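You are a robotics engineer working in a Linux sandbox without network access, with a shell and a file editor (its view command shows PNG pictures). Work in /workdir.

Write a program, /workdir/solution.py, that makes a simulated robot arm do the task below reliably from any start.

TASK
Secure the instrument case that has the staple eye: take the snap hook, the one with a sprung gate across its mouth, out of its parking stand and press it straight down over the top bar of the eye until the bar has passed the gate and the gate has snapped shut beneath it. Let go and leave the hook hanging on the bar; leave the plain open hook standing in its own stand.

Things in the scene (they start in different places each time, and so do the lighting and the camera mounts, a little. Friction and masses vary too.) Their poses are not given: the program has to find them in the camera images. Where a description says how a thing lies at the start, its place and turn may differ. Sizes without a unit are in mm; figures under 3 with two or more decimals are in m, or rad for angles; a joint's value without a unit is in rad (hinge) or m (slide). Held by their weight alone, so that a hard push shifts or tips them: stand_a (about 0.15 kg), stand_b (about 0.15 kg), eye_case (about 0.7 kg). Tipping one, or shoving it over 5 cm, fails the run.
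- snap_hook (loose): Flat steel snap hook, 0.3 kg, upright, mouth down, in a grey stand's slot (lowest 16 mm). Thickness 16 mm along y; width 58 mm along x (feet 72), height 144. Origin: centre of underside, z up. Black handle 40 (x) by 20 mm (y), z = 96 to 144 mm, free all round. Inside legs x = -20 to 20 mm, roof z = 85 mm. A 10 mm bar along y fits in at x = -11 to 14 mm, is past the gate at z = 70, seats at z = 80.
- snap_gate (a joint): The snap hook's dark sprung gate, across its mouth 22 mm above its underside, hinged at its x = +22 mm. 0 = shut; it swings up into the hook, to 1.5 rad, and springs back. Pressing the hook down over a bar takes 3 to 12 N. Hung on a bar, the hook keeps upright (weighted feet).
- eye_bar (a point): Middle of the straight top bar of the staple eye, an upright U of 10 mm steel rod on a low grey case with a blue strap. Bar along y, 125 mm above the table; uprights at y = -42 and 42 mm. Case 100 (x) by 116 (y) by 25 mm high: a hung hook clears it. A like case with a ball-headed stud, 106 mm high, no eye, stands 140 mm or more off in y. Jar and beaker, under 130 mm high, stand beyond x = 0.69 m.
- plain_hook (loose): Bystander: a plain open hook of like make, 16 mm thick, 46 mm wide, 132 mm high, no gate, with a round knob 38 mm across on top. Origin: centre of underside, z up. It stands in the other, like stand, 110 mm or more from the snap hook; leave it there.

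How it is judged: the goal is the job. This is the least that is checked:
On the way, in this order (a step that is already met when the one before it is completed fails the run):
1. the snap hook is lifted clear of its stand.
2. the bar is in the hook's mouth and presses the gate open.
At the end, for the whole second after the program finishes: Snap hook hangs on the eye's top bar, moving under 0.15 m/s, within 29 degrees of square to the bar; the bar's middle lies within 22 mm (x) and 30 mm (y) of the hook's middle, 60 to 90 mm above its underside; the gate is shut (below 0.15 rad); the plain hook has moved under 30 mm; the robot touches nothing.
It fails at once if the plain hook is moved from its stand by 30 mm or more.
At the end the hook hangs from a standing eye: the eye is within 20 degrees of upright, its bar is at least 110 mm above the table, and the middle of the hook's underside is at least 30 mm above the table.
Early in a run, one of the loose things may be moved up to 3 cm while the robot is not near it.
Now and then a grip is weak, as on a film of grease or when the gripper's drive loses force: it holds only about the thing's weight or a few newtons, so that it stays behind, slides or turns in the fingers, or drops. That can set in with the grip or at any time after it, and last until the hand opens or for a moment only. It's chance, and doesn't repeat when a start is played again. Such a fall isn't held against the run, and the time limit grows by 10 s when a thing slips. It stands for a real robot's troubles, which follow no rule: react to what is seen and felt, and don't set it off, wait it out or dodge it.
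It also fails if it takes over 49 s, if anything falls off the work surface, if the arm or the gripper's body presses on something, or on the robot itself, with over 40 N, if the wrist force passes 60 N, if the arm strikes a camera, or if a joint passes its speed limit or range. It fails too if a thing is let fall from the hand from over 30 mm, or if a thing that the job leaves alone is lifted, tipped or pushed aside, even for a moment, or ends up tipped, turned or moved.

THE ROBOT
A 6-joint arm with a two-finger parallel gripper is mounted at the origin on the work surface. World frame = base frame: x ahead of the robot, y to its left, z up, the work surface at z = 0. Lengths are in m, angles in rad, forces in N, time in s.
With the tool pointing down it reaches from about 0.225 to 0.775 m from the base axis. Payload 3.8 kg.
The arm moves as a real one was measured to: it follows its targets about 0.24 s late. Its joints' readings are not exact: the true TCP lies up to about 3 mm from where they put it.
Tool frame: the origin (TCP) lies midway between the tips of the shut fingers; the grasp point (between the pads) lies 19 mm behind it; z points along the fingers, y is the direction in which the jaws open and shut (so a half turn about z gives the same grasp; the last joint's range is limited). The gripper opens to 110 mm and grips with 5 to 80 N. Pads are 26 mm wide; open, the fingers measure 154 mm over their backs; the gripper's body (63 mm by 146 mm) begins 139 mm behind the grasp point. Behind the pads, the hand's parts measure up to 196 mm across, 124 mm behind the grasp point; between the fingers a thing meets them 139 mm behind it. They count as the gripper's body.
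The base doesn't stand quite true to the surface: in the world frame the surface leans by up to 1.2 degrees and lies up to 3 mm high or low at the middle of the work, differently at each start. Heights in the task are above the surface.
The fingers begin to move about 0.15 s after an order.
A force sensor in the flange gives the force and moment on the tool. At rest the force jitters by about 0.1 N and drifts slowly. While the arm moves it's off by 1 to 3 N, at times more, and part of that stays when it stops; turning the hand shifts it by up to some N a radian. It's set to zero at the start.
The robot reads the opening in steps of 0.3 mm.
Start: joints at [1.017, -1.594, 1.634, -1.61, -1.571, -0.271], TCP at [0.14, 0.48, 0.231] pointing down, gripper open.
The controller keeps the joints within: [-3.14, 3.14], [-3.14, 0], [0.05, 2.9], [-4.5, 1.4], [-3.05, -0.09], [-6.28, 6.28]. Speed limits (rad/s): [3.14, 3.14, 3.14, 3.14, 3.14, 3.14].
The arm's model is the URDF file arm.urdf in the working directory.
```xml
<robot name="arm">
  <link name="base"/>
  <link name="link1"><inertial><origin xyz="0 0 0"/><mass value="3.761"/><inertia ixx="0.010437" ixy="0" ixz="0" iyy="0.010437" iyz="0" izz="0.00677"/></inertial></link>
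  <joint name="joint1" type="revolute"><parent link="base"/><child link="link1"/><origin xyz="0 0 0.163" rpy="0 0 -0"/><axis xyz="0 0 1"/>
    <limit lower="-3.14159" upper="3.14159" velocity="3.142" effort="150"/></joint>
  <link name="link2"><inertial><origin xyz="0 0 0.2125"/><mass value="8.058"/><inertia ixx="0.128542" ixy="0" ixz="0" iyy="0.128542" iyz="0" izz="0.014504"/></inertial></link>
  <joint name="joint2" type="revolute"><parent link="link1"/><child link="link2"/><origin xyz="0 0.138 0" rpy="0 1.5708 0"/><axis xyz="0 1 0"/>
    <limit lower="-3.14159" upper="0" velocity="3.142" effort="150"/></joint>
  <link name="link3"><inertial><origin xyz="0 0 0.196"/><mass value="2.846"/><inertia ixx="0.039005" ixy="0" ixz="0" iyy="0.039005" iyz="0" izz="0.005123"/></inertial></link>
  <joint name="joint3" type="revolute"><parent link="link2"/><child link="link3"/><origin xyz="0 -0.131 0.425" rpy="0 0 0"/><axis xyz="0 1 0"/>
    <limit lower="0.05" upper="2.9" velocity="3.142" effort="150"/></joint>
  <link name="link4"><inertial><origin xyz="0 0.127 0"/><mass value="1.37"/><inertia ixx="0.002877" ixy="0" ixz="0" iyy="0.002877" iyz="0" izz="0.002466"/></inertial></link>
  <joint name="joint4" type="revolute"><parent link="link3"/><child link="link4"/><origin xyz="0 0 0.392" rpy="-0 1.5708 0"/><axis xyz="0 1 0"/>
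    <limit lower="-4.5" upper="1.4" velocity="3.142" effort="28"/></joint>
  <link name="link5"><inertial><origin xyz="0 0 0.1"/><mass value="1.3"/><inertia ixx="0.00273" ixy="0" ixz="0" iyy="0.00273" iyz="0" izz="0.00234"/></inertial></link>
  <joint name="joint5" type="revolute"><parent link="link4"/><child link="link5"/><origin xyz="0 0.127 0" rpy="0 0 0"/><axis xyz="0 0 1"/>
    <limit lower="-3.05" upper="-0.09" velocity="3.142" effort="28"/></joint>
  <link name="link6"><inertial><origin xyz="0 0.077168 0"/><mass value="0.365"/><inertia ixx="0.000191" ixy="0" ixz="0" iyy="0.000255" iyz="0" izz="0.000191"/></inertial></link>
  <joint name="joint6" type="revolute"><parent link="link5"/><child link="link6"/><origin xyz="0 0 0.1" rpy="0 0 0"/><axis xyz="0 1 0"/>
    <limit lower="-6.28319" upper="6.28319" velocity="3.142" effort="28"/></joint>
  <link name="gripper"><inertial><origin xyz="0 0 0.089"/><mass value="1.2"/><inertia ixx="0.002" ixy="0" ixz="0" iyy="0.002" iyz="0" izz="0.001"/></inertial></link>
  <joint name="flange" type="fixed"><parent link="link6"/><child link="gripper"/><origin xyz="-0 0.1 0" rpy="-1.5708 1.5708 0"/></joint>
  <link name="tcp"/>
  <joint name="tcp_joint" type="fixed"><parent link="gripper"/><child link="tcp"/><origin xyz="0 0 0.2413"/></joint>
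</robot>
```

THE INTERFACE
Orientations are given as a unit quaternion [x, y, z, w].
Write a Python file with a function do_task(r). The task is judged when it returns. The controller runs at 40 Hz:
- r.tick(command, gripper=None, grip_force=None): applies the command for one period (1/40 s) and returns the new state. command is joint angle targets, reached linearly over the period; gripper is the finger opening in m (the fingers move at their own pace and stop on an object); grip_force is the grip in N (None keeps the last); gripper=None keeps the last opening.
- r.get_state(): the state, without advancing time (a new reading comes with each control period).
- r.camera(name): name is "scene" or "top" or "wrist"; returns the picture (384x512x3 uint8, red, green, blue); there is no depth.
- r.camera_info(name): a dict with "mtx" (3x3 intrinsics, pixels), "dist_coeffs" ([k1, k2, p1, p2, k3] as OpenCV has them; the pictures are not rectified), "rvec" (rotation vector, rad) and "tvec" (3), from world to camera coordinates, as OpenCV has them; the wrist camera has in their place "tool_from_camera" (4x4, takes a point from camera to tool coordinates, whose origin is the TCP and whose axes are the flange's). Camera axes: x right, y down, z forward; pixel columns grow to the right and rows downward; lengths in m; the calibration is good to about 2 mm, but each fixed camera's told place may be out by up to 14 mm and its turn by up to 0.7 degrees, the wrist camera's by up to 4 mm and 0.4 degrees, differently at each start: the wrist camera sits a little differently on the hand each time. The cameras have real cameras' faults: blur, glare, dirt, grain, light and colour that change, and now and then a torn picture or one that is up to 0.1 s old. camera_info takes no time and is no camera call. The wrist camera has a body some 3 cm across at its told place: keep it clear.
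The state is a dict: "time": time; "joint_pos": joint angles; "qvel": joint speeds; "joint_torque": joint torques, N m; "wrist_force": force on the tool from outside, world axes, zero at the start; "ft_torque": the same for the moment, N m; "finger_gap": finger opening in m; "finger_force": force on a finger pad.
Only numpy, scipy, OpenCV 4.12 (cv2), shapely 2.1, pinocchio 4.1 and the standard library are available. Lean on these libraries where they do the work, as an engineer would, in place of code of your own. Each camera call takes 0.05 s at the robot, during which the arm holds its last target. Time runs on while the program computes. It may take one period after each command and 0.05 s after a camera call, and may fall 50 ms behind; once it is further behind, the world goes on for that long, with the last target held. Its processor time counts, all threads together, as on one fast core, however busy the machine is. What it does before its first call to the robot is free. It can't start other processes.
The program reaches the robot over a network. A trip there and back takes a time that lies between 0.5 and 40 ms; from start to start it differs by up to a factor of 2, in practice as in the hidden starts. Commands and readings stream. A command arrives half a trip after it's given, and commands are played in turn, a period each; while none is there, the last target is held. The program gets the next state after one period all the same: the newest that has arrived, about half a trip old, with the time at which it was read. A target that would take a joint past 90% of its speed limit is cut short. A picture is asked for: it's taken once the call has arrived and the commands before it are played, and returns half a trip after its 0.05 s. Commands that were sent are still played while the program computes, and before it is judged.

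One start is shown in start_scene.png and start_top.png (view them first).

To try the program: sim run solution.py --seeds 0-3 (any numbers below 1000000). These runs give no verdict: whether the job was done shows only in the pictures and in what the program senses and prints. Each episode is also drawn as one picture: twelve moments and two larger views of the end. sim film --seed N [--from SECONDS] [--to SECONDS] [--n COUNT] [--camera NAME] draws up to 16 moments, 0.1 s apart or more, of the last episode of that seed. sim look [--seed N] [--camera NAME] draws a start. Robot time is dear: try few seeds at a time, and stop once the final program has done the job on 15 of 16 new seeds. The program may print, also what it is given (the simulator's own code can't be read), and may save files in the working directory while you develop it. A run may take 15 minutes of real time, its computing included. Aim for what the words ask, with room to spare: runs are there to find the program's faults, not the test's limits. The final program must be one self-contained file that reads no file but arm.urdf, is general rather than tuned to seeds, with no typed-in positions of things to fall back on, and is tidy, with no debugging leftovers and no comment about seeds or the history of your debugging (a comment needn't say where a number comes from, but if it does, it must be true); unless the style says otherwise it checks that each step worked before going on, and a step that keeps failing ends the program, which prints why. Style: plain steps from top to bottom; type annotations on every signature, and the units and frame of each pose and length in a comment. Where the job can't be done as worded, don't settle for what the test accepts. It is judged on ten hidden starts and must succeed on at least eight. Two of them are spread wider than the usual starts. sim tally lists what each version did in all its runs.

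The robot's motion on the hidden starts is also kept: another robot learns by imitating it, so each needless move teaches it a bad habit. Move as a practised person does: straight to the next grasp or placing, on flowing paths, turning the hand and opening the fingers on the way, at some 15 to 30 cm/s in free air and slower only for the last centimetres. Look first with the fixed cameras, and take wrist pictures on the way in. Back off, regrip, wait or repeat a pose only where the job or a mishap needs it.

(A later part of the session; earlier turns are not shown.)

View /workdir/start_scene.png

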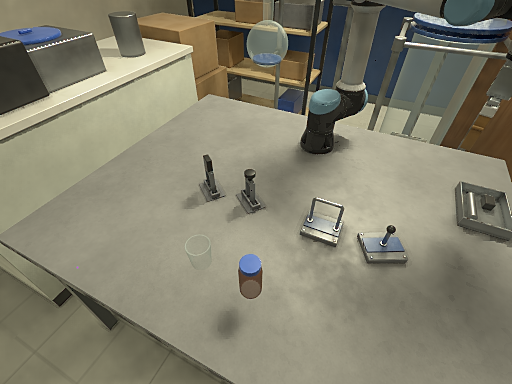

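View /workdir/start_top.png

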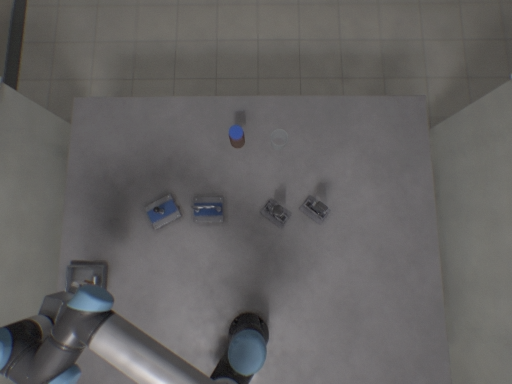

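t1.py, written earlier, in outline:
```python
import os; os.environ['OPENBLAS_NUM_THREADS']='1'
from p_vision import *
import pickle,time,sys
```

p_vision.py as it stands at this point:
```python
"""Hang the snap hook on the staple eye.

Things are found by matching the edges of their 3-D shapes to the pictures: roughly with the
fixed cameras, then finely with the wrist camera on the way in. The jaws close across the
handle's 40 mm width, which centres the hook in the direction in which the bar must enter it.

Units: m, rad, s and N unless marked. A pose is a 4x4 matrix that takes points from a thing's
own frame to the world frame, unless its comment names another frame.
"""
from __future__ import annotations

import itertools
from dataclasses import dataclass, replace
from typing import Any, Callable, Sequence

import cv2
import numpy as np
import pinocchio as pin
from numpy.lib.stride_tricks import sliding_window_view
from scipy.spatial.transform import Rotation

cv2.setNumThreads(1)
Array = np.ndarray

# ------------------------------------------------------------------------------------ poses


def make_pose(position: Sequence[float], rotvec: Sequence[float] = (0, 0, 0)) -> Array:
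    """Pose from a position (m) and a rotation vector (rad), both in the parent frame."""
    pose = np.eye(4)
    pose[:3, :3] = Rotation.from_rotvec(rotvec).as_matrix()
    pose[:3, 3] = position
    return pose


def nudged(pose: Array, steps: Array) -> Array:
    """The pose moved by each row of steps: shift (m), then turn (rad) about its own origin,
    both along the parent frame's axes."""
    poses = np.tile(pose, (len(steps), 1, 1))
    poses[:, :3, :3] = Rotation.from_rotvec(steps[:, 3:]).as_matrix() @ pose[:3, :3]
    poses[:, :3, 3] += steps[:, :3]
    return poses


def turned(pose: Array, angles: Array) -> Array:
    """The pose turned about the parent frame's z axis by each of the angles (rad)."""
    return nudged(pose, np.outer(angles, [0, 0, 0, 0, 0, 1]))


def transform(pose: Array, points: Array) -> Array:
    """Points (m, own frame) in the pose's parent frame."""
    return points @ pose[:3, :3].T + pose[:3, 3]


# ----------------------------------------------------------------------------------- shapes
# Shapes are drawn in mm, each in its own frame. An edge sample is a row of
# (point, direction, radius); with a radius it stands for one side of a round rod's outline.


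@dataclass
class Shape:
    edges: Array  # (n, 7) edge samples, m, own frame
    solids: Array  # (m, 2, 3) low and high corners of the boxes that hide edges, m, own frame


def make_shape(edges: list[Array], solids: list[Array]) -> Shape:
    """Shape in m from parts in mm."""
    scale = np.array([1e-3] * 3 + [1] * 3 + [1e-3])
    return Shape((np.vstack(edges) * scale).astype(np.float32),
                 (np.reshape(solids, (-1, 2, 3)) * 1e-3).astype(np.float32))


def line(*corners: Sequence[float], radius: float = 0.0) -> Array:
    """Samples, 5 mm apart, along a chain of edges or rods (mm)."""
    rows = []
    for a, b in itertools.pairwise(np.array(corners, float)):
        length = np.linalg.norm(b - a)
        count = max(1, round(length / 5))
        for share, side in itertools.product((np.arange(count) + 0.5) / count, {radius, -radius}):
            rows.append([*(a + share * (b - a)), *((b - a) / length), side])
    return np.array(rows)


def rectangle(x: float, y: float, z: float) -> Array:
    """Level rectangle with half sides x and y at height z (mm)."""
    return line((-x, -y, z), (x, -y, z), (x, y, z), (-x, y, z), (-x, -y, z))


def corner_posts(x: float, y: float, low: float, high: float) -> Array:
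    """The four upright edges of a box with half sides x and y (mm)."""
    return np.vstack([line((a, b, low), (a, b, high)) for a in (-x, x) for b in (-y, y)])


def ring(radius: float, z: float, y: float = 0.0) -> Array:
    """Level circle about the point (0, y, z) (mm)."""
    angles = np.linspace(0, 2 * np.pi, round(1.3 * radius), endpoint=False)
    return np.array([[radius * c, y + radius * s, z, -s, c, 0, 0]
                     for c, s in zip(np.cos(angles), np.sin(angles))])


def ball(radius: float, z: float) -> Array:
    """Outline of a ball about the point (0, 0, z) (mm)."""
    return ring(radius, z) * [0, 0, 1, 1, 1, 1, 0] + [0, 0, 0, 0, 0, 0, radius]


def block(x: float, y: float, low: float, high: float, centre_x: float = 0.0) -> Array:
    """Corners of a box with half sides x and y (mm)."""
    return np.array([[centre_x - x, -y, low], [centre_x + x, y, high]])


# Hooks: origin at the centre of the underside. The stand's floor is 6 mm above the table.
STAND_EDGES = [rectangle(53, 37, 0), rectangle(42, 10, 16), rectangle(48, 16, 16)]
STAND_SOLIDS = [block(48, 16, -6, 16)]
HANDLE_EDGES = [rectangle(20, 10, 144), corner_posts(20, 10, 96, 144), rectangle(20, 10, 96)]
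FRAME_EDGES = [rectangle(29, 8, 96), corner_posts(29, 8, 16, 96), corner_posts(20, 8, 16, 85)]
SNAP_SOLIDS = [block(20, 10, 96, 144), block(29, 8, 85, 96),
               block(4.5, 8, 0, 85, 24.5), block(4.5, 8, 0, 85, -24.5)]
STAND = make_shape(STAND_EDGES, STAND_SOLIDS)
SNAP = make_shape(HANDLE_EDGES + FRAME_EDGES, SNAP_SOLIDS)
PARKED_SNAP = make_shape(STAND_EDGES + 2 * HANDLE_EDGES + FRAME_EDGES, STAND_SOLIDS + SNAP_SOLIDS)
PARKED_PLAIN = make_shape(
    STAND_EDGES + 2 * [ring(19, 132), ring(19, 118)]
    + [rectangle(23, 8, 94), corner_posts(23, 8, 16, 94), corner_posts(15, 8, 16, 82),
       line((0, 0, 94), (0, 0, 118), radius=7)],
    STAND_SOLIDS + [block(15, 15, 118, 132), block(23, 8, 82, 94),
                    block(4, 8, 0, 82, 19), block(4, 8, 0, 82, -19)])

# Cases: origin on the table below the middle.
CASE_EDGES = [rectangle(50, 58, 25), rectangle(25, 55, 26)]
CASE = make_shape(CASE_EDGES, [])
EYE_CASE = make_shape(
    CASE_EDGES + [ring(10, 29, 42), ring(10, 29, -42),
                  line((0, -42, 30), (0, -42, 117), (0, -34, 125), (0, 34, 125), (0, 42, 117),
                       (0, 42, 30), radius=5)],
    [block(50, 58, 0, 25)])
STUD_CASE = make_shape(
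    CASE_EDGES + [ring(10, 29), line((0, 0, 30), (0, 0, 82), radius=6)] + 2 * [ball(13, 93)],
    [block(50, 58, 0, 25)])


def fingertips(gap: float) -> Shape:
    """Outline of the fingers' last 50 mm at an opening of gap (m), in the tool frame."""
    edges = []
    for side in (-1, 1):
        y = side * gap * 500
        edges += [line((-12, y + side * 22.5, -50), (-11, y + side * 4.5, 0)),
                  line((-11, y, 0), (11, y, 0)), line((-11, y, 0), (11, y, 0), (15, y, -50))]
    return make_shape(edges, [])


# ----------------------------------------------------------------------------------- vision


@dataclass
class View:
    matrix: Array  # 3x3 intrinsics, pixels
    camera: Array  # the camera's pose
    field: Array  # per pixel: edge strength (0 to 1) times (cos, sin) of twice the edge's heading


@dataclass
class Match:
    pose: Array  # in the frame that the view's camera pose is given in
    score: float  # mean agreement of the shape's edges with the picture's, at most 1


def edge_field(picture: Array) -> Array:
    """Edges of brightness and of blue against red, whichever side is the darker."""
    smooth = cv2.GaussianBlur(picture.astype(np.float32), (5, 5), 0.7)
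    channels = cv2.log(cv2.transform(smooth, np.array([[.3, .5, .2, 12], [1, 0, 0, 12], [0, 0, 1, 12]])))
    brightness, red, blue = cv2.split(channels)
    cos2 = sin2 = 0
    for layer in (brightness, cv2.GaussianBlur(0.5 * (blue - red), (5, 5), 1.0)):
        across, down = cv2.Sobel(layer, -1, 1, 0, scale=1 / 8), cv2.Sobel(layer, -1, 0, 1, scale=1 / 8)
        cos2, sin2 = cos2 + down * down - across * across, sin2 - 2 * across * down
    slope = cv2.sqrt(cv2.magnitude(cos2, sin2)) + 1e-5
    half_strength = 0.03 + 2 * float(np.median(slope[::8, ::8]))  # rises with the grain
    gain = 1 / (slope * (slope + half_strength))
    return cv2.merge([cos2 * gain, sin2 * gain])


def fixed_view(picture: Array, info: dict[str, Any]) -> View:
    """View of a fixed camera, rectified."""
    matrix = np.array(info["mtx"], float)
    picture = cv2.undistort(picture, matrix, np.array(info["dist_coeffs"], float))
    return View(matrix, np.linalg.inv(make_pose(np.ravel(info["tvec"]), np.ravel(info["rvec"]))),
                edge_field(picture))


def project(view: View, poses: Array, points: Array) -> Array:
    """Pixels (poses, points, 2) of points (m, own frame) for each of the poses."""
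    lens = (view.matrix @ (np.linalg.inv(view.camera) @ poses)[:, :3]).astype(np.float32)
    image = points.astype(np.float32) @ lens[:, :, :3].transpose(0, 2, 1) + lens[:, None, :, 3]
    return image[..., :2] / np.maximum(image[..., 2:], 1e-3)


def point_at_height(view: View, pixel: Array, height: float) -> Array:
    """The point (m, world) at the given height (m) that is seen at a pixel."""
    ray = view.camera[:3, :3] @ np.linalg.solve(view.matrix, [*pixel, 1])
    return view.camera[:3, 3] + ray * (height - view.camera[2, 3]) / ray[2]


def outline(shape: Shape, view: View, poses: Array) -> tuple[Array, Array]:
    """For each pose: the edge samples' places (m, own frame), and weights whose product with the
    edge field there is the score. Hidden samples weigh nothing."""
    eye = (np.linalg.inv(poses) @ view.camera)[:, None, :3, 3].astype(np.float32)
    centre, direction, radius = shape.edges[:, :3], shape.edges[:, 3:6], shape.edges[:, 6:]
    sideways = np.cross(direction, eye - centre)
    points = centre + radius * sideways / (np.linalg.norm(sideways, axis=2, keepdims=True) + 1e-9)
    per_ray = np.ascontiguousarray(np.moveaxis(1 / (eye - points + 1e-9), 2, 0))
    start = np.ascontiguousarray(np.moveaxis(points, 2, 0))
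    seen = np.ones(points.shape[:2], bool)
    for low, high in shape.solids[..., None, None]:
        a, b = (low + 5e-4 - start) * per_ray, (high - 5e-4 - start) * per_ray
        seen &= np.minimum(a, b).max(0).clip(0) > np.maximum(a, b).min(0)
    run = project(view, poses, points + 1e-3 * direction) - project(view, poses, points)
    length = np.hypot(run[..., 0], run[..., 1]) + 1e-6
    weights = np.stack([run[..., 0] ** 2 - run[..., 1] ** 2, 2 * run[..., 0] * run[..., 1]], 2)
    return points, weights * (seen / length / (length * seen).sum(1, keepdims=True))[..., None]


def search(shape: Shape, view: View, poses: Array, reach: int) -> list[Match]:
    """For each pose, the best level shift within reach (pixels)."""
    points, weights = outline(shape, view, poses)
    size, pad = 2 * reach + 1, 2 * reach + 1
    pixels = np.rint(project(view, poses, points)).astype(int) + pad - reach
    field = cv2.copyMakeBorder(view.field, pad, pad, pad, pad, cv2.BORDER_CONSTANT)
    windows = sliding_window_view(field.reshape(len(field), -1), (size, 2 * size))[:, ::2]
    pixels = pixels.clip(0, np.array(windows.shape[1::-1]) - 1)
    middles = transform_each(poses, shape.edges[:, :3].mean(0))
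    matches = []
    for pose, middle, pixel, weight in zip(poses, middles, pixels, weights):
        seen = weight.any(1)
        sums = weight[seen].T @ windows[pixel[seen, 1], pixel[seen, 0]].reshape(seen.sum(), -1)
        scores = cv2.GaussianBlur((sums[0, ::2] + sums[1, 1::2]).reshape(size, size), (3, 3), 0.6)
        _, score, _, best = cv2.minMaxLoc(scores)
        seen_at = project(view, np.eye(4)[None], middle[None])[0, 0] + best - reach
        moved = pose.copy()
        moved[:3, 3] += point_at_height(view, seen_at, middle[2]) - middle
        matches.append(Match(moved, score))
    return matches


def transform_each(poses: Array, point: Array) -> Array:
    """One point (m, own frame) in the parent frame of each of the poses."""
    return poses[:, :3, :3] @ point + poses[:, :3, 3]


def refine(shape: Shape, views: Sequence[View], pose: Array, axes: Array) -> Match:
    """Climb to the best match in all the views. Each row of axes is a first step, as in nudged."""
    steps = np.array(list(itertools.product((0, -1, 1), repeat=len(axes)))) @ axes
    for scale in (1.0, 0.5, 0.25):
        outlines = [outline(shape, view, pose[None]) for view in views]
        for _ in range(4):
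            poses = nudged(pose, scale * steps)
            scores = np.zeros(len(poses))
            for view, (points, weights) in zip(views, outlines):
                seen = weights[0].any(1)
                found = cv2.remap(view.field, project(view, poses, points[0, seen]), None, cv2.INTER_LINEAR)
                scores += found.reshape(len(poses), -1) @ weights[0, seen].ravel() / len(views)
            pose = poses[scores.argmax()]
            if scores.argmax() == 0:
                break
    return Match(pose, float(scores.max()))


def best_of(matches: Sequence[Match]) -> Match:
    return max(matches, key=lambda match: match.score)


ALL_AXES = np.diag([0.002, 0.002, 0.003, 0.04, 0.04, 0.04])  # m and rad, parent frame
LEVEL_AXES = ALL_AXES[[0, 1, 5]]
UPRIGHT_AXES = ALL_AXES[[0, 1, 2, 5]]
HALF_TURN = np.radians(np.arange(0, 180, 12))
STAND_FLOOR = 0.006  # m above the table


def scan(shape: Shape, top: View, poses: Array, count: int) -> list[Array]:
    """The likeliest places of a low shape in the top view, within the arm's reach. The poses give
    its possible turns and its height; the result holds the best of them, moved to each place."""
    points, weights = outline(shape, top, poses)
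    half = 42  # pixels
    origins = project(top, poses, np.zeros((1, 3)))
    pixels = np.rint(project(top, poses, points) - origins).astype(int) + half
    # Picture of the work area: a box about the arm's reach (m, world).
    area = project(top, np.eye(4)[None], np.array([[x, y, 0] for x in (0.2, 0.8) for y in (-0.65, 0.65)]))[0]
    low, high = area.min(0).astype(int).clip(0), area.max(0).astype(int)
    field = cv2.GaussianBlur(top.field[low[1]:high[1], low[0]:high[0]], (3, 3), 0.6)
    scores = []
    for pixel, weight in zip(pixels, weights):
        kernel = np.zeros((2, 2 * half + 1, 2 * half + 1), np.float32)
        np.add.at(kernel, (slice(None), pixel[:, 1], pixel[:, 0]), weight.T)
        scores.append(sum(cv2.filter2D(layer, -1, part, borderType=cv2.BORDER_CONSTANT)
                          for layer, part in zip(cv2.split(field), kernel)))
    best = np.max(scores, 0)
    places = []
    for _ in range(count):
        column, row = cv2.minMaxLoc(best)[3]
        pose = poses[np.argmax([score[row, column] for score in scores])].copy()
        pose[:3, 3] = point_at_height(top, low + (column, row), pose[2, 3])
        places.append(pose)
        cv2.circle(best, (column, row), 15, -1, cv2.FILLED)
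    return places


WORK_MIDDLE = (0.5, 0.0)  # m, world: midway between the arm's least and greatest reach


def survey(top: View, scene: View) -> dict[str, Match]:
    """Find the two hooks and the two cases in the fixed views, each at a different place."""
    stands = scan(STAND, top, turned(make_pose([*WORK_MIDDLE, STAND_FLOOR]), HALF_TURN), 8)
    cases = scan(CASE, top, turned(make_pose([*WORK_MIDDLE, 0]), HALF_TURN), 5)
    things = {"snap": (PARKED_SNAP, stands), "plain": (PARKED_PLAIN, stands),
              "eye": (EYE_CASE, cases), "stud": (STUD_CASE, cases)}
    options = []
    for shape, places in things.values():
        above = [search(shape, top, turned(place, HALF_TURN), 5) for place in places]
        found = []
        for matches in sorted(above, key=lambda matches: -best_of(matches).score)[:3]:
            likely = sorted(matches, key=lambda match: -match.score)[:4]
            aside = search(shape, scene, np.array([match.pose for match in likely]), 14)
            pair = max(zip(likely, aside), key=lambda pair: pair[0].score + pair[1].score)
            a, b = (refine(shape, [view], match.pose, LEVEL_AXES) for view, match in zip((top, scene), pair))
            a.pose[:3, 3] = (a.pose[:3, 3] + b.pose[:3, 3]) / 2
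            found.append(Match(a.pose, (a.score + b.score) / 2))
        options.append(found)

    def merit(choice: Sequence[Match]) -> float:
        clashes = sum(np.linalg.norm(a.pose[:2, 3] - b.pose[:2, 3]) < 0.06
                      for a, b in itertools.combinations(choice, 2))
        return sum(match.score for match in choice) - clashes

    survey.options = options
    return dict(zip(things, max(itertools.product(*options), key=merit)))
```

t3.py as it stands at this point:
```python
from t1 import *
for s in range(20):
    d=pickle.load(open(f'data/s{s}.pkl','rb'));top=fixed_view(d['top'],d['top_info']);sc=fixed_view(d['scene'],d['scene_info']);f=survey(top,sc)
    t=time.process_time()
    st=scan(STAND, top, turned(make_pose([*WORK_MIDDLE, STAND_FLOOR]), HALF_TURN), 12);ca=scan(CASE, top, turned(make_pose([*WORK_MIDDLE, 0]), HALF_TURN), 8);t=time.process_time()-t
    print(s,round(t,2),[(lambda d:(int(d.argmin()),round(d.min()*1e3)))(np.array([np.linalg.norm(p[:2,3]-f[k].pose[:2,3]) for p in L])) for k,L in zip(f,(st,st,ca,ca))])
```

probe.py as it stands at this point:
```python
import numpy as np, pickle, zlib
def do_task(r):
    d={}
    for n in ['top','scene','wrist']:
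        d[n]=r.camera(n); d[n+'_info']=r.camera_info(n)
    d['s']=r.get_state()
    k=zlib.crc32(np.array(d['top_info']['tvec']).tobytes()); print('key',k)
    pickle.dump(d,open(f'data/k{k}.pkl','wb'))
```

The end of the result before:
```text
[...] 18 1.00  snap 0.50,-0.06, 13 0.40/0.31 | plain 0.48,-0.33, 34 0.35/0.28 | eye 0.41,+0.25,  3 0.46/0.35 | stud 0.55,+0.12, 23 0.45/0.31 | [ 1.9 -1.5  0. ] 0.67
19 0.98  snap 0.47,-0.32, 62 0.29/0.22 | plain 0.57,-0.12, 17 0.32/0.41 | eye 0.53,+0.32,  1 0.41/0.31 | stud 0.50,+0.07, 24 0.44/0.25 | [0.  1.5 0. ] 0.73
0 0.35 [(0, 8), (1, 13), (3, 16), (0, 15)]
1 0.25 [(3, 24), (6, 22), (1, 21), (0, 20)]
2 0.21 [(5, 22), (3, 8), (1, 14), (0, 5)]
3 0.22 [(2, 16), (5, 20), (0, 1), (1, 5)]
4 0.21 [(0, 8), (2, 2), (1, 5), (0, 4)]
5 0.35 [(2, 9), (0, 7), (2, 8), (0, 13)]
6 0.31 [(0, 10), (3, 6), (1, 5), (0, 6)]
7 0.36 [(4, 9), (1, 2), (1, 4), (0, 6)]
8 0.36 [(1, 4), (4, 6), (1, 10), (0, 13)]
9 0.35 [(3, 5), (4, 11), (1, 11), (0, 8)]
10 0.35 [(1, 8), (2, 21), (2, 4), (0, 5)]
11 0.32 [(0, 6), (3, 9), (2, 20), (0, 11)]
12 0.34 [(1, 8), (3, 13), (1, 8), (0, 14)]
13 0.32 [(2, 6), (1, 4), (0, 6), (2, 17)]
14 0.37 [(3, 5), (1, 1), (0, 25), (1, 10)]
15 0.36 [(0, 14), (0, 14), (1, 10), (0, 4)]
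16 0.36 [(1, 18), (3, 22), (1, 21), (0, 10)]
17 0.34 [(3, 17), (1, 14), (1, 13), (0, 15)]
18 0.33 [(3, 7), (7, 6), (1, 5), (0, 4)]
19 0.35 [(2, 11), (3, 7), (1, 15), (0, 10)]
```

```bash
cd /workdir; python - <<'E'
s=open('p_vision.py').read()
a=s.index('def scan('); b=s.index('    def merit')
s=s[:a]+'''def busy_spots(top: View, count: int) -> list[Array]:
    """Points (m, world) within the arm's reach that cover the top view's patches of edges."""
    busy = cv2.GaussianBlur(cv2.magnitude(*cv2.split(top.field)), (0, 0), 8)
    rim = [(radius * np.cos(angle), radius * np.sin(angle), 0)
           for radius, limit in ((0.775, 1), (0.25, -1)) for angle in limit * np.linspace(-1.1, 1.1, 12)]
    inside = np.zeros_like(busy)
    cv2.fillPoly(inside, project(top, np.eye(4)[None], np.array(rim)).astype(np.int32), 1)
    busy *= inside
    spots = []
    for _ in range(count):
        pixel = cv2.minMaxLoc(busy)[3]
        spots.append(point_at_height(top, pixel, 0.03))
        cv2.circle(busy, pixel, 19, 0, cv2.FILLED)
    return spots


def survey(top: View, scene: View) -> dict[str, Match]:
    """Find the two hooks and the two cases in the fixed views, each at a different place."""
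    things = {"snap": (PARKED_SNAP, STAND_FLOOR), "plain": (PARKED_PLAIN, STAND_FLOOR),
              "eye": (EYE_CASE, 0.0), "stud": (STUD_CASE, 0.0)}
    spots = busy_spots(top, 9)
    options = []
    for shape, height in things.values():
        pairs = []
        for spot in spots:
            above = search(shape, top, turned(make_pose([*spot[:2], height]), HALF_TURN), 12)
            aside = search(shape, scene, np.array([match.pose for match in above]), 14)
            pairs.append(max(zip(above, aside), key=total_score))
        found = []
        for pair in sorted(pairs, key=total_score)[-4:]:
            a, b = (refine(shape, [view], match.pose, LEVEL_AXES) for view, match in zip((top, scene), pair))
            b.pose[:3, 3] = (a.pose[:3, 3] + b.pose[:3, 3]) / 2
            found.append(Match(b.pose, (a.score + b.score) / 2))
        options.append(found)

'''+s[b:]
s=s.replace("return sum(match.score for match in choice) - clashes","return total_score(choice) - clashes")
s=s.replace('''ALL_AXES =''','''def total_score(matches: Sequence[Match]) -> float:
    return sum(match.score for match in matches)


ALL_AXES =''',1)
s=s.replace("STAND = make_shape(STAND_EDGES, STAND_SOLIDS)\n","").replace("\nCASE = make_shape(CASE_EDGES, [])","")
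open('p_vision.py','w').write(s)
E
python t1.py; cat > t3.py <<'E'
from t1 import *
import cProfile,pstats
for s in range(20):
    d=pickle.load(open(f'data/s{s}.pkl','rb'));top=fixed_view(d['top'],d['top_info']);sc=fixed_view(d['scene'],d['scene_info']);f=survey(top,sc)
    L=busy_spots(top,12)
    print(s,[(lambda d:(int(d.argmin()),round(d.min()*1e3)))(np.array([np.linalg.norm(p[:2]-f[k].pose[:2,3]) for p in L])) for k in f])
cProfile.run('survey(top,sc)','pr');pstats.Stats('pr').sort_stats('tottime').print_stats(8)
E
python t3.py
```

```text
0 1.71  snap 0.61,-0.24, 38 0.41/0.24 | plain 0.51,-0.11, 73 0.34/0.31 | eye 0.53,+0.04,  2 0.34/0.26 | stud 0.44,+0.31, 36 0.38/0.29 | [ 1.9 -1.5  0. ] 0.7
1 1.76  snap 0.48,-0.23, 66 0.32/0.23 | plain 0.55,-0.32, 43 0.31/0.22 | eye 0.56,+0.33, 27 0.46/0.28 | stud 0.49,+0.05, 22 0.43/0.34 | [1. 2. 0.] 0.78
2 1.79  snap 0.51,-0.24, 42 0.35/0.29 | plain 0.53,-0.09, 30 0.36/0.29 | eye 0.61,+0.36, 13 0.43/0.33 | stud 0.54,+0.07, -3 0.50/0.36 | [ 2.4 -1.5  0. ] 0.69
3 1.67  snap 0.51,-0.20, 63 0.38/0.25 | plain 0.46,-0.37, 43 0.36/0.34 | eye 0.57,+0.15, -1 0.41/0.31 | stud 0.56,+0.31, 46 0.46/0.32 | [-0.5 -1.   0. ] 0.75
4 1.64  snap 0.54,-0.39, 38 0.42/0.29 | plain 0.51,-0.11, 33 0.40/0.32 | eye 0.62,+0.24, 24 0.45/0.34 | stud 0.57,+0.04, 28 0.46/0.35 | [-1.9 -1.   0. ] 0.77
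5 1.65  snap 0.40,-0.22, 39 0.41/0.22 | plain 0.53,-0.28, 35 0.39/0.28 | eye 0.49,+0.17, 20 0.40/0.28 | stud 0.46,+0.36, 25 0.43/0.30 | [-3.4 -1.5  0. ] 0.75
6 1.69  snap 0.61,-0.37, 42 0.41/0.25 | plain 0.61,-0.14, 59 0.43/0.31 | eye 0.55,+0.18, 22 0.42/0.26 | stud 0.48,+0.01, 32 0.37/0.29 | [-0. -2.  0.] 0.69
7 1.72  snap 0.39,-0.16, 45 0.42/0.26 | plain 0.53,-0.28, 73 0.38/0.31 | eye 0.54,+0.19,  9 0.45/0.28 | stud 0.45,+0.34, -1 0.48/0.34 | [-0.5 -0.   0. ] 0.75
8 1.76  snap 0.54,-0.21, 50 0.35/0.23 | plain 0.70,-0.10, 53 0.34/0.28 | eye 0.63,+0.15, 31 0.45/0.24 | stud 0.44,+0.28, -1 0.44/0.35 | [0.5 0.5 0. ] 0.76
9 1.73  snap 0.45,-0.16, 49 0.38/0.22 | plain 0.54,-0.32, 75 0.32/0.29 | eye 0.58,+0.40, 10 0.39/0.31 | stud 0.52,+0.06, 38 0.45/0.29 | [-0.5 -2.5  0. ] 0.71
10 1.72  snap 0.60,-0.26, 55 0.43/0.22 | plain 0.52,-0.18, 56 0.39/0.30 | eye 0.51,+0.22,  9 0.41/0.32 | stud 0.58,+0.06, 16 0.45/0.29 | [1.4 2.  0. ] 0.79
11 1.78  snap 0.38,-0.23, 23 0.39/0.29 | plain 0.49,-0.11, 41 0.40/0.30 | eye 0.35,+0.23, 33 0.41/0.27 | stud 0.48,+0.07, -4 0.43/0.30 | [ 2.4 -2.   0. ] 0.73
12 1.76  snap 0.45,-0.22, 39 0.34/0.00 | plain 0.51,-0.32, 29 0.36/0.26 | eye 0.66,+0.14, 21 0.43/0.30 | stud 0.59,+0.33,  2 0.45/0.35 | [-1.4 -0.5  0. ] 0.74
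13 1.77  snap 0.41,-0.20, 46 0.40/0.25 | plain 0.56,-0.32, 31 0.39/0.28 | eye 0.50,+0.11,  9 0.42/0.26 | stud 0.58,+0.37, 38 0.41/0.29 | [-0.5 -3.   0. ] 0.74
14 1.82  snap 0.60,-0.06, 61 0.36/0.23 | plain 0.56,-0.31, 79 0.38/0.30 | eye 0.45,+0.05, 16 0.44/0.29 | stud 0.58,+0.31,  5 0.45/0.31 | [ 1.  -1.5  0. ] 0.72
15 1.76  snap 0.47,-0.40, 11 0.37/0.26 | plain 0.48,-0.12, 42 0.36/0.34 | eye 0.55,+0.28, 12 0.40/0.31 | stud 0.44,+0.11, 23 0.46/0.34 | [-0.5  3.   0. ] 0.72
16 1.73  snap 0.62,-0.04, 59 0.35/0.23 | plain 0.56,-0.31, 70 0.33/0.31 | eye 0.44,-0.01, 36 0.44/0.23 | stud 0.50,+0.32,167 0.41/0.29 | [1.9 0.  0. ] 0.74
17 1.79  snap 0.50,-0.31, 46 0.45/0.29 | plain 0.47,-0.11, 57 0.40/0.31 | eye 0.55,+0.09,  6 0.44/0.32 | stud 0.53,+0.28, 21 0.46/0.33 | [-2.4 -0.   0. ] 0.73
18 1.77  snap 0.50,-0.06, 19 0.40/0.31 | plain 0.48,-0.33, 35 0.35/0.28 | eye 0.41,+0.25,  4 0.46/0.35 | stud 0.55,+0.12, 23 0.45/0.31 | [ 1.9 -1.5  0. ] 0.67
19 1.72  snap 0.57,-0.12, 17 0.40/0.29 | plain 0.47,-0.32, 59 0.41/0.32 | eye 0.53,+0.32,  2 0.41/0.31 | stud 0.50,+0.07, 22 0.44/0.29 | [0.  1.5 0. ] 0.73
0 [(0, 8), (1, 22), (6, 22), (4, 14)]
1 [(2, 19), (0, 13), (3, 15), (1, 18)]
2 [(2, 8), (3, 24), (4, 31), (1, 29)]
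3 [(1, 13), (4, 27), (2, 41), (5, 26)]
4 [(0, 8), (2, 10), (3, 21), (1, 15)]
5 [(1, 3), (3, 8), (2, 35), (0, 29)]
6 [(1, 10), (2, 5), (0, 2), (3, 2)]
7 [(0, 2), (2, 3), (3, 30), (1, 18)]
8 [(3, 3), (2, 4), (0, 23), (1, 12)]
9 [(2, 15), (3, 16), (4, 31), (0, 23)]
10 [(0, 7), (2, 15), (1, 19), (3, 9)]
11 [(3, 15), (2, 11), (0, 6), (1, 7)]
12 [(1, 4), (0, 8), (4, 33), (2, 27)]
13 [(1, 12), (0, 12), (2, 26), (3, 23)]
14 [(2, 10), (3, 7), (0, 12), (1, 29)]
15 [(0, 9), (2, 11), (3, 39), (1, 27)]
16 [(1, 13), (3, 9), (0, 17), (2, 13)]
17 [(1, 14), (3, 11), (2, 26), (0, 16)]
18 [(3, 7), (2, 9), (0, 11), (1, 4)]
19 [(1, 17), (0, 13), (2, 23), (3, 21)]
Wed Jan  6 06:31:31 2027    pr

         159096 function calls in 1.842 seconds

   Ordered by: internal time
   List reduced from 136 to 8 due to restriction <8>

   ncalls  tottime  percall  cumtime  percall filename:lineno(function)
       72    0.938    0.013    1.526    0.021 /workdir/p_vision.py:220(search)
     1691    0.199    0.000    0.300    0.000 /workdir/p_vision.py:188(project)
      168    0.106    0.001    0.283    0.002 /workdir/p_vision.py:201(outline)
     3882    0.065    0.000    0.065    0.000 {method 'reduce' of 'numpy.ufunc' objects}
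     1081    0.038    0.000    0.038    0.000 {GaussianBlur}
     1089    0.033    0.000    0.086    0.000 /workdir/p_vision.py:195(point_at_height)
       72    0.032    0.000    0.032    0.000 {copyMakeBorder}
```

```bash
cd /workdir; python - <<'E'
s=open('p_vision.py').read()
s=s.replace("for share, side in itertools.product((np.arange(count) + 0.5) / count, {radius, -radius}):","for side, share in itertools.product({radius, -radius}, (np.arange(count) + 0.5) / count):")
s=s.replace('''    points, weights = outline(shape, view, poses)
    size, pad''','''    points, weights = outline(Shape(shape.edges[::2], shape.solids), view, poses)
    size, pad''')
s=s.replace('''        pairs = []
        for spot in spots:
            above = search(shape, top, turned(make_pose([*spot[:2], height]), HALF_TURN), 12)
            aside''','''        pairs = []
        for spot in spots:
            above = search(shape, top, turned(make_pose([*spot[:2], height]), HALF_TURN), 12)
            above = sorted(above, key=lambda match: match.score)[-5:]
            aside''').replace("[-4:]","[-3:]")
s=s.replace('''    middles = transform_each(poses, shape.edges[:, :3].mean(0))
    matches = []
    for pose, middle, pixel, weight in zip(poses, middles, pixels, weights):''','''    middle = shape.edges[:, :3].mean(0)
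    found = []
    for pixel, weight in zip(pixels, weights):''')
a=s.index("        _, score, _, best = cv2.minMaxLoc(scores)");b=s.index("def refine")
s=s[:a]+'''        _, score, _, best = cv2.minMaxLoc(scores)
        found.append((*best, score))
    found = np.array(found)
    middles = poses[:, :3, :3] @ middle + poses[:, :3, 3]
    seen_at = project(view, poses, middle[None])[:, 0] + found[:, :2] - reach
    moved = poses.copy()
    moved[:, :3, 3] += points_at_height(view, seen_at, middles[:, 2]) - middles
    return [Match(pose, score) for pose, score in zip(moved, found[:, 2])]


'''+s[b:]
a=s.index("def point_at_height");b=s.index("def outline")
s=s[:a]+'''def points_at_height(view: View, pixels: Array, heights: Array | float) -> Array:
    """The points (m, world) at the given heights (m) that are seen at the pixels."""
    rays = np.c_[pixels, np.ones(len(pixels))] @ (view.camera[:3, :3] @ np.linalg.inv(view.matrix)).T
    return view.camera[:3, 3] + rays * ((heights - view.camera[2, 3]) / rays[:, 2])[:, None]


'''+s[b:]
s=s.replace("-> list[Array]:\n    \"\"\"Points (m, world) within","-> Array:\n    \"\"\"Points (m, world) within").replace('''    spots = []
    for _ in range(count):
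        pixel = cv2.minMaxLoc(busy)[3]
        spots.append(point_at_height(top, pixel, 0.03))
        cv2.circle(busy, pixel, 19, 0, cv2.FILLED)
    return spots''','''    pixels = []
    for _ in range(count):
        pixels.append(cv2.minMaxLoc(busy)[3])
        cv2.circle(busy, pixels[-1], 19, 0, cv2.FILLED)
    return points_at_height(top, np.array(pixels), 0.03)''')
open('p_vision.py','w').write(s)
E
python t1.py
cat > p_task.py <<'E'


# -------------------------------------------------------------------------------------- arm
# A posture is (x, y, z, yaw, tilt): the TCP (m, world), the heading of the tool's x axis (rad),
# and the tool's lean from straight down about the jaws' axis (rad).

PERIOD = 0.025  # s
LAG = 0.25  # s by which the arm trails its targets
CRUISE = 0.28  # m/s in free air
TURN_RATE = 1.2  # rad/s
MODEL = pin.buildModelFromUrdf("arm.urdf")
DATA = MODEL.createData()
TCP = MODEL.getFrameId("tcp")


class Failure(Exception):
    """A step that can't be made to work."""


def tool_pose(joints: Array) -> Array:
    """The TCP's pose at the joint angles (rad)."""
    pin.framesForwardKinematics(MODEL, DATA, np.asarray(joints, float))
    return DATA.oMf[TCP].homogeneous.copy()


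def posture_pose(posture: Array) -> Array:
    """The TCP's pose in a posture."""
    pose = make_pose(posture[:3])
    pose[:3, :3] = Rotation.from_euler("ZXY", [posture[3], np.pi, posture[4]]).as_matrix()
    return pose


def solve_joints(pose: Array, joints: Array) -> Array:
    """Joint angles (rad) near the given ones that put the TCP at the pose."""
    for _ in range(3):
        error = pin.log6(pin.SE3(tool_pose(joints)).actInv(pin.SE3(pose))).vector
        jacobian = pin.computeFrameJacobian(MODEL, DATA, joints, TCP)
        joints = joints + np.linalg.solve(jacobian.T @ jacobian + 1e-5 * np.eye(6), jacobian.T @ error)
    return joints


def heading(axis: Array) -> float:
    """Direction (rad) of a world vector, seen from above."""
    return float(np.arctan2(axis[1], axis[0]))


def nearest_heading(angle: float, near: float) -> float:
    """The angle (rad), give or take half turns, that is closest to another."""
    return near + (angle - near + np.pi / 2) % np.pi - np.pi / 2


@dataclass
class Stroke:
    """A straight change of posture at a steady speed, with smooth ramps at both ends."""
    change: Array
    start: float  # s
    steady: float  # s that it would take without ramps
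    ramp: float  # s

    @property
    def end(self) -> float:
        return self.start + self.steady + self.ramp

    def done_by(self, time: float) -> Array:
        """The part of the change that is made by the time (s)."""
        elapsed = np.array([time - self.start, time - self.start - self.steady])
        share = (elapsed / self.ramp).clip(0, 1)
        run = self.ramp * (share ** 3 - share ** 4 / 2) + (elapsed - self.ramp).clip(0)
        return self.change * (run[0] - run[1]) / self.steady


class Arm:
    """Moves the hand by the sum of overlapping strokes, so that corners and corrections flow."""

    def __init__(self, robot: Any) -> None:
        self.robot = robot
        self.state = robot.get_state()
        self.joints = np.array(self.state["joint_pos"], float)  # rad, last sent
        tool = self.tool
        self.origin = np.array([*tool[:3, 3], heading(tool[:3, 0]), 0.0])  # posture before the strokes
        self.strokes: list[Stroke] = []
        self.clock = 0.0  # s of motion sent
        self.opening: float | None = None  # m
        self.grip: float | None = None  # N
        self.forces = [np.array(self.state["wrist_force"])]  # N, world, one per period
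        info = robot.camera_info("wrist")
        self.lens = np.array(info["mtx"], float), np.array(info["dist_coeffs"], float)
        self.mount = np.array(info["tool_from_camera"], float)  # wrist camera's pose, tool frame

    @property
    def tool(self) -> Array:
        """The TCP's measured pose."""
        return tool_pose(self.state["joint_pos"])

    @property
    def gap(self) -> float:
        return self.state["finger_gap"]

    @property
    def goal(self) -> Array:
        """The posture in which the strokes end."""
        return self.origin + sum(stroke.change for stroke in self.strokes)

    @property
    def time_left(self) -> float:
        """Seconds until the last stroke is sent; negative afterwards."""
        return max((stroke.end for stroke in self.strokes), default=0.0) - self.clock

    def move(self, change: Sequence[float], speed: float = CRUISE, ramp: float = 0.45,
             delay: float = 0.0) -> Stroke:
        """Add a stroke that begins after the delay (s). Missing parts of the change are zero."""
        change = np.pad(np.array(change, float), (0, 5 - len(change)))
        steady = max(np.linalg.norm(change[:3]) / speed, np.abs(change[3:]).max() / TURN_RATE, ramp / 2)
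        self.strokes.append(Stroke(change, self.clock + delay, steady, ramp))
        return self.strokes[-1]

    def tick(self) -> None:
        self.clock += PERIOD
        posture = self.origin + sum(stroke.done_by(self.clock) for stroke in self.strokes)
        self.joints = solve_joints(posture_pose(posture), self.joints)
        self.state = self.robot.tick(self.joints, self.opening, self.grip)
        self.forces.append(np.array(self.state["wrist_force"]))

    def run_to(self, time: float) -> None:
        while self.clock < time:
            self.tick()

    def look(self) -> View:
        """A wrist view, in the world frame."""
        before = np.array(self.state["joint_pos"])
        picture = self.robot.camera("wrist")
        self.state = self.robot.get_state()
        if self.lens[1].any():
            picture = cv2.undistort(picture, *self.lens)
        return View(self.lens[0], tool_pose((before + self.state["joint_pos"]) / 2) @ self.mount, edge_field(picture))

    def calibrate(self) -> None:
        """Correct the wrist camera's place on the hand from where it sees the fingertips."""
        view = replace(self.look(), camera=self.mount)
        shape = fingertips(self.gap)
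        match = refine(shape, [view], search(shape, view, np.eye(4)[None], 7)[0].pose, ALL_AXES[:2])
        if match.score > 0.4:
            self.mount = np.linalg.inv(match.pose) @ self.mount


def locate(shape: Shape, view: View, pose: Array, reach: int, turn: float, axes: Array = UPRIGHT_AXES) -> Match:
    turns = np.linspace(-turn, turn, 1 + 2 * round(turn / 0.1))
    return refine(shape, [view], best_of(search(shape, view, turned(pose, turns), reach)).pose, axes)


def show(n, m):
    print(n, (m.pose[:3, 3] * 1e3).round(1), np.degrees(Rotation.from_matrix(m.pose[:3, :3]).as_euler("ZXY")).round(1), round(m.score, 2))


GRIP_HEIGHT = 0.106

def do_task(r: Any) -> None:
    arm = Arm(r)
    views = [fixed_view(r.camera(name), r.camera_info(name)) for name in ("top", "scene")]
    arm.calibrate()
    things = survey(*views)
    for k in things: show(k, things[k])
    hook, eye = things["snap"].pose, things["eye"].pose
    def aim(pose, near):
        return np.array([pose[0, 3], pose[1, 3], 0, nearest_heading(heading(pose[:3, 1]), near), 0])
    goal = aim(hook, aim(eye, arm.goal[3])[3]) + [0, 0, 0.215, 0, 0]
    across = arm.move(goal - arm.goal, ramp=0.6)
    arm.opening = 0.08
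    down = arm.move([0, 0, STAND_FLOOR + GRIP_HEIGHT - 0.215], 0.12, delay=across.end - arm.clock - 0.15)
    for when, reach, turn in ((across.end - 0.45, 32, 0.3), (down.start + 0.45, 14, 0.1), (down.start + 0.85, 5, 0.1)):
        arm.run_to(when)
        m = locate(PARKED_SNAP, arm.look(), hook, reach, turn); show("hook", m)
        hook = m.pose
        d = aim(hook, arm.goal[3]) + [0, 0, hook[2, 3] + GRIP_HEIGHT, 0, 0] - arm.goal
        if reach > 5: d[2] = 0
        arm.move(d, ramp=0.3)
    arm.run_to(arm.clock + arm.time_left)
    arm.opening, arm.grip = 0.0, 40
    arm.run_to(arm.clock + 0.8)
    held = np.linalg.inv(arm.tool) @ hook
    def inhand():
        v = arm.look()
        m = refine(SNAP, [replace(v, camera=arm.mount)], held, ALL_AXES[[0, 1, 2, 4]]); show("   held", m)
        return v
    inhand()
    up = arm.move([0, 0, 0.16 + GRIP_HEIGHT - arm.goal[2]], 0.22)
    d = aim(eye, arm.goal[3]) - arm.goal; d[2] = 0
    across = arm.move(d, ramp=0.6, delay=up.end - arm.clock - 0.45)
    arm.run_to(arm.clock + 0.6); inhand()
    for when, reach, turn in ((across.end - 0.45, 22, 0.2), (across.end + 0.1, 10, 0.1), (across.end + 0.5, 5, 0.1)):
        arm.run_to(when)
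        m = locate(EYE_CASE, inhand(), eye, reach, turn); show("eye", m)
        eye = m.pose
        d = aim(eye, arm.goal[3]) - arm.goal; d[2] = 0
        arm.move(d, ramp=0.3)
    seat = eye[2, 3] + 0.045 + GRIP_HEIGHT
    down = arm.move([0, 0, seat + 0.010 - arm.goal[2]], 0.06)
    arm.run_to(down.end - 0.3); inhand()
    arm.move([0, 0, -0.02], 0.012, 0.2)
    f0 = np.mean(arm.forces[-100:-80], 0)
    while arm.time_left > 0 and not (arm.tool[2, 3] < seat + 0.006 and arm.forces[-1][2] - f0[2] > 6):
        arm.tick()
    arm.origin = np.array([*arm.goal[:2], arm.tool[2, 3], *arm.goal[3:]]); arm.strokes = []
    print("seat err", arm.tool[2, 3] - seat)
    arm.run_to(arm.clock + 0.3)
    arm.opening = 0.08
    arm.run_to(arm.clock + 0.5)
    up = arm.move([0, 0, 0.08])
    arm.run_to(up.end + 0.3)
    arm.look()
E
cat > p_rec.py <<'E'


import pickle as _p, zlib as _z
_task = do_task
class _Rec:
    def __init__(s, r): s.r = r; s.ticks = []; s.pics = []
    def tick(s, c, g=None, f=None):
        st = s.r.tick(c, g, f); s.ticks.append((np.array(c), g, f, st)); return st
    def get_state(s): return s.r.get_state()
    def camera_info(s, n): return s.r.camera_info(n)
    def camera(s, n):
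        a = s.r.get_state(); p = s.r.camera(n); s.pics.append((n, p, a, s.r.get_state(), len(s.ticks))); return p
def do_task(r):
    x = _Rec(r); info = {n: r.camera_info(n) for n in ('top', 'scene', 'wrist')}
    k = _z.crc32(np.array(info['top']['tvec']).tobytes()); print('key', k)
    np.set_printoptions(suppress=True)
    try: _task(_wrap(x) if '_wrap' in globals() else x)
    finally: _p.dump(dict(ticks=x.ticks, pics=x.pics, info=info), open(f'data/k{k}.pkl', 'wb'))
E
cat > go.sh <<'E'
cat p_vision.py p_task.py > solution.py; cat solution.py $2 p_rec.py > dev.py
sim run dev.py --seeds $1 > o.txt; awk '/^seed/{s=$2+0} /  key/{print "mv data/k"$2".pkl data/r"s".pkl"}' o.txt | sh; grep -v -e '  key' -e printed: o.txt | sed 's/(forces smoothed.*limit)//'
E
sh go.sh 2-3
```

```text
0 0.68  snap 0.61,-0.24, 38 0.41/0.24 | plain 0.51,-0.11, 73 0.34/0.31 | eye 0.53,+0.04,  2 0.34/0.26 | stud 0.44,+0.31, 35 0.38/0.29 | [ 1.9 -1.5  0. ] 0.7
1 0.71  snap 0.48,-0.23, 66 0.32/0.23 | plain 0.55,-0.32,175 0.21/0.22 | eye 0.56,+0.33, 26 0.46/0.28 | stud 0.49,+0.05, 22 0.43/0.34 | [1. 2. 0.] 0.78
2 0.75  snap 0.51,-0.24, 42 0.35/0.28 | plain 0.53,-0.09, 30 0.36/0.25 | eye 0.61,+0.36, 13 0.43/0.33 | stud 0.54,+0.07, -3 0.50/0.36 | [ 2.4 -1.5  0. ] 0.69
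3 0.70  snap 0.51,-0.20, 63 0.38/0.25 | plain 0.46,-0.37, 43 0.36/0.34 | eye 0.57,+0.15, -1 0.41/0.31 | stud 0.56,+0.31, 46 0.46/0.00 | [-0.5 -1.   0. ] 0.75
4 0.69  snap 0.54,-0.39, 38 0.42/0.29 | plain 0.51,-0.11, 33 0.40/0.32 | eye 0.62,+0.24, 24 0.45/0.00 | stud 0.57,+0.04, 28 0.46/0.35 | [-1.9 -1.   0. ] 0.77
5 0.77  snap 0.40,-0.22, 39 0.41/0.00 | plain 0.53,-0.28, 35 0.39/0.28 | eye 0.49,+0.17, 20 0.40/0.28 | stud 0.46,+0.36, 25 0.43/0.30 | [-3.4 -1.5  0. ] 0.75
6 0.78  snap 0.61,-0.37, 42 0.41/0.25 | plain 0.61,-0.14, 59 0.43/0.31 | eye 0.55,+0.18, 22 0.42/0.26 | stud 0.48,+0.01, 33 0.37/0.29 | [-0. -2.  0.] 0.69
7 0.80  snap 0.39,-0.16, 45 0.42/0.26 | plain 0.53,-0.28, 73 0.38/0.31 | eye 0.54,+0.19,  9 0.45/0.28 | stud 0.45,+0.34, -1 0.48/0.34 | [-0.5 -0.   0. ] 0.75
8 0.72  snap 0.54,-0.21, 50 0.35/0.23 | plain 0.70,-0.10, 53 0.34/0.28 | eye 0.63,+0.15, 31 0.45/0.00 | stud 0.44,+0.28, -1 0.44/0.35 | [0.5 0.5 0. ] 0.76
9 0.81  snap 0.45,-0.16, 49 0.38/0.22 | plain 0.54,-0.32, 75 0.32/0.28 | eye 0.58,+0.40, 10 0.39/0.31 | stud 0.52,+0.06, 38 0.45/0.29 | [-0.5 -2.5  0. ] 0.71
10 0.73  snap 0.60,-0.26, 54 0.43/0.28 | plain 0.52,-0.18, 56 0.39/0.30 | eye 0.51,+0.22,  9 0.41/0.00 | stud 0.58,+0.06, 16 0.45/0.28 | [1.4 2.  0. ] 0.79
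11 0.78  snap 0.38,-0.23, 23 0.39/0.29 | plain 0.49,-0.11, 41 0.40/0.29 | eye 0.35,+0.23, 33 0.41/0.27 | stud 0.48,+0.07, -4 0.43/0.30 | [ 2.4 -2.5  0. ] 0.73
12 0.81  snap 0.45,-0.22, 39 0.34/0.00 | plain 0.51,-0.32, 29 0.36/0.26 | eye 0.66,+0.14, 21 0.43/0.30 | stud 0.59,+0.33,  2 0.45/0.35 | [-1.4 -0.5  0. ] 0.74
13 0.74  snap 0.41,-0.20, 46 0.40/0.25 | plain 0.56,-0.32, 31 0.39/0.28 | eye 0.50,+0.11,  9 0.42/0.26 | stud 0.58,+0.37, 38 0.41/0.28 | [-0.5 -3.   0. ] 0.74
14 0.75  snap 0.60,-0.06, 61 0.36/0.22 | plain 0.56,-0.30, 79 0.38/0.30 | eye 0.45,+0.05, 16 0.44/0.00 | stud 0.58,+0.31,  5 0.45/0.31 | [ 1.  -1.5  0. ] 0.72
15 0.70  snap 0.47,-0.40, 11 0.37/0.26 | plain 0.48,-0.12, 42 0.36/0.34 | eye 0.55,+0.28, 11 0.40/0.00 | stud 0.44,+0.11, 22 0.46/0.00 | [-0.5  3.   0. ] 0.72
16 0.72  snap 0.62,-0.04, 60 0.35/0.23 | plain 0.56,-0.31, 70 0.33/0.31 | eye 0.44,-0.01, 36 0.44/0.00 | stud 0.50,+0.32,167 0.41/0.29 | [1.9 0.  0. ] 0.74
17 0.78  snap 0.50,-0.31, 46 0.44/0.29 | plain 0.47,-0.11, 58 0.40/0.31 | eye 0.55,+0.09,  6 0.44/0.32 | stud 0.53,+0.28, 21 0.46/0.31 | [-2.4 -0.   0. ] 0.73
18 0.76  snap 0.49,-0.06, 19 0.39/0.30 | plain 0.48,-0.33, 35 0.35/0.28 | eye 0.41,+0.25,  4 0.46/0.00 | stud 0.55,+0.12, 23 0.45/0.29 | [ 1.9 -1.5  0. ] 0.67
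19 0.75  snap 0.57,-0.12, 16 0.40/0.29 | plain 0.47,-0.32, 59 0.41/0.32 | eye 0.53,+0.32,  2 0.41/0.31 | stud 0.50,+0.07, 22 0.44/0.29 | [0.  1.5 0. ] 0.73
seed 2: stopped at 12.94 s: the force at the wrist passed 60 N (12.94 s, 0.29 s of it while the program computed)
  peaks : {'wrist_N': 60.21, 'joint_speed': 0.38}
    snap [ 507.1 -242.1    6. ] [41.7  0.   0. ] 0.35
    plain [527.5 -91.9   6. ] [30.3  0.   0. ] 0.36
    eye [606.3 359.7   0. ] [12.6  0.   0. ] 0.43
    stud [539.3  73.3   0. ] [-2.9  0.   0. ] 0.5
    hook [ 501.6 -263.2   -8.2] [34.9  0.   0. ] 0.37
    hook [ 496.8 -255.1   -4.5] [37.1  0.   0. ] 0.41
    hook [ 496.  -253.9   -5.2] [38.3  0.   0. ] 0.43
       held [ -2.8  -1.  109.9] [  90.    -2.4 -180. ] 0.36
       held [ -1.8  -1.  112.2] [  90.    -2.4 -180. ] 0.37
       held [ -3.8   0.  115.2] [  90.    -4.1 -180. ] 0.38
    eye [620.3 369.  -14.2] [10.9  0.   0. ] 0.48
       held [  1.7  -0.5 116.7] [  90.    -2.4 -180. ] 0.36
    eye [617.9 361.3 -30. ] [11.4  0.   0. ] 0.4
       held [  1.2   0.  115.9] [  90.    -2.4 -180. ] 0.35
    eye [616.2 358.3 -37.5] [11.4  0.   0. ] 0.36
seed 3: stopped at 12.62 s: the force at the wrist passed 60 N (12.62 s, 0.25 s of it while the program computed)
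  peaks : {'wrist_N': 60.56, 'joint_speed': 0.45}
    snap [ 509.4 -203.6    6. ] [63.4  0.   0. ] 0.38
    plain [ 456.1 -370.1    6. ] [42.9  0.   0. ] 0.36
    eye [566.5 145.5   0. ] [-0.6  0.   0. ] 0.41
    stud [563.3 312.    0. ] [45.7  0.   0. ] 0.46
    hook [ 512.2 -215.1   -9. ] [65.2  0.   0. ] 0.43
    hook [ 506.2 -207.   -21. ] [66.9  0.   0. ] 0.43
    hook [ 506.3 -206.5  -21.8] [65.7  0.   0. ] 0.48
       held [ 0.7  0.7 99.3] [ 90.   -0.3 179.9] 0.58
       held [-4.8  0.7 99.3] [ 90.   -2.1 179.9] 0.58
       held [ -4.8   0.2 110.6] [ 90.   -2.6 179.9] 0.51
    eye [587.1 145.3   8.2] [-1.7  0.   0. ] 0.5
       held [ -3.8   0.2 112.8] [ 90.   -2.6 179.9] 0.5
    eye [582.1 145.5 -12.8] [-0.6  0.   0. ] 0.34
       held [ -4.3   0.2 112.1] [ 90.   -2.6 179.9] 0.51
    eye [582.2 149.  -20.3] [-0.6  0.   0. ] 0.33
       held [ -4.3   0.7 111.3] [ 90.   -2.6 179.9] 0.48
seed 2 drawn, picture: /workdir/pics/film_26_2.png
seed 3 drawn, picture: /workdir/pics/film_26_3.png
2 run
```

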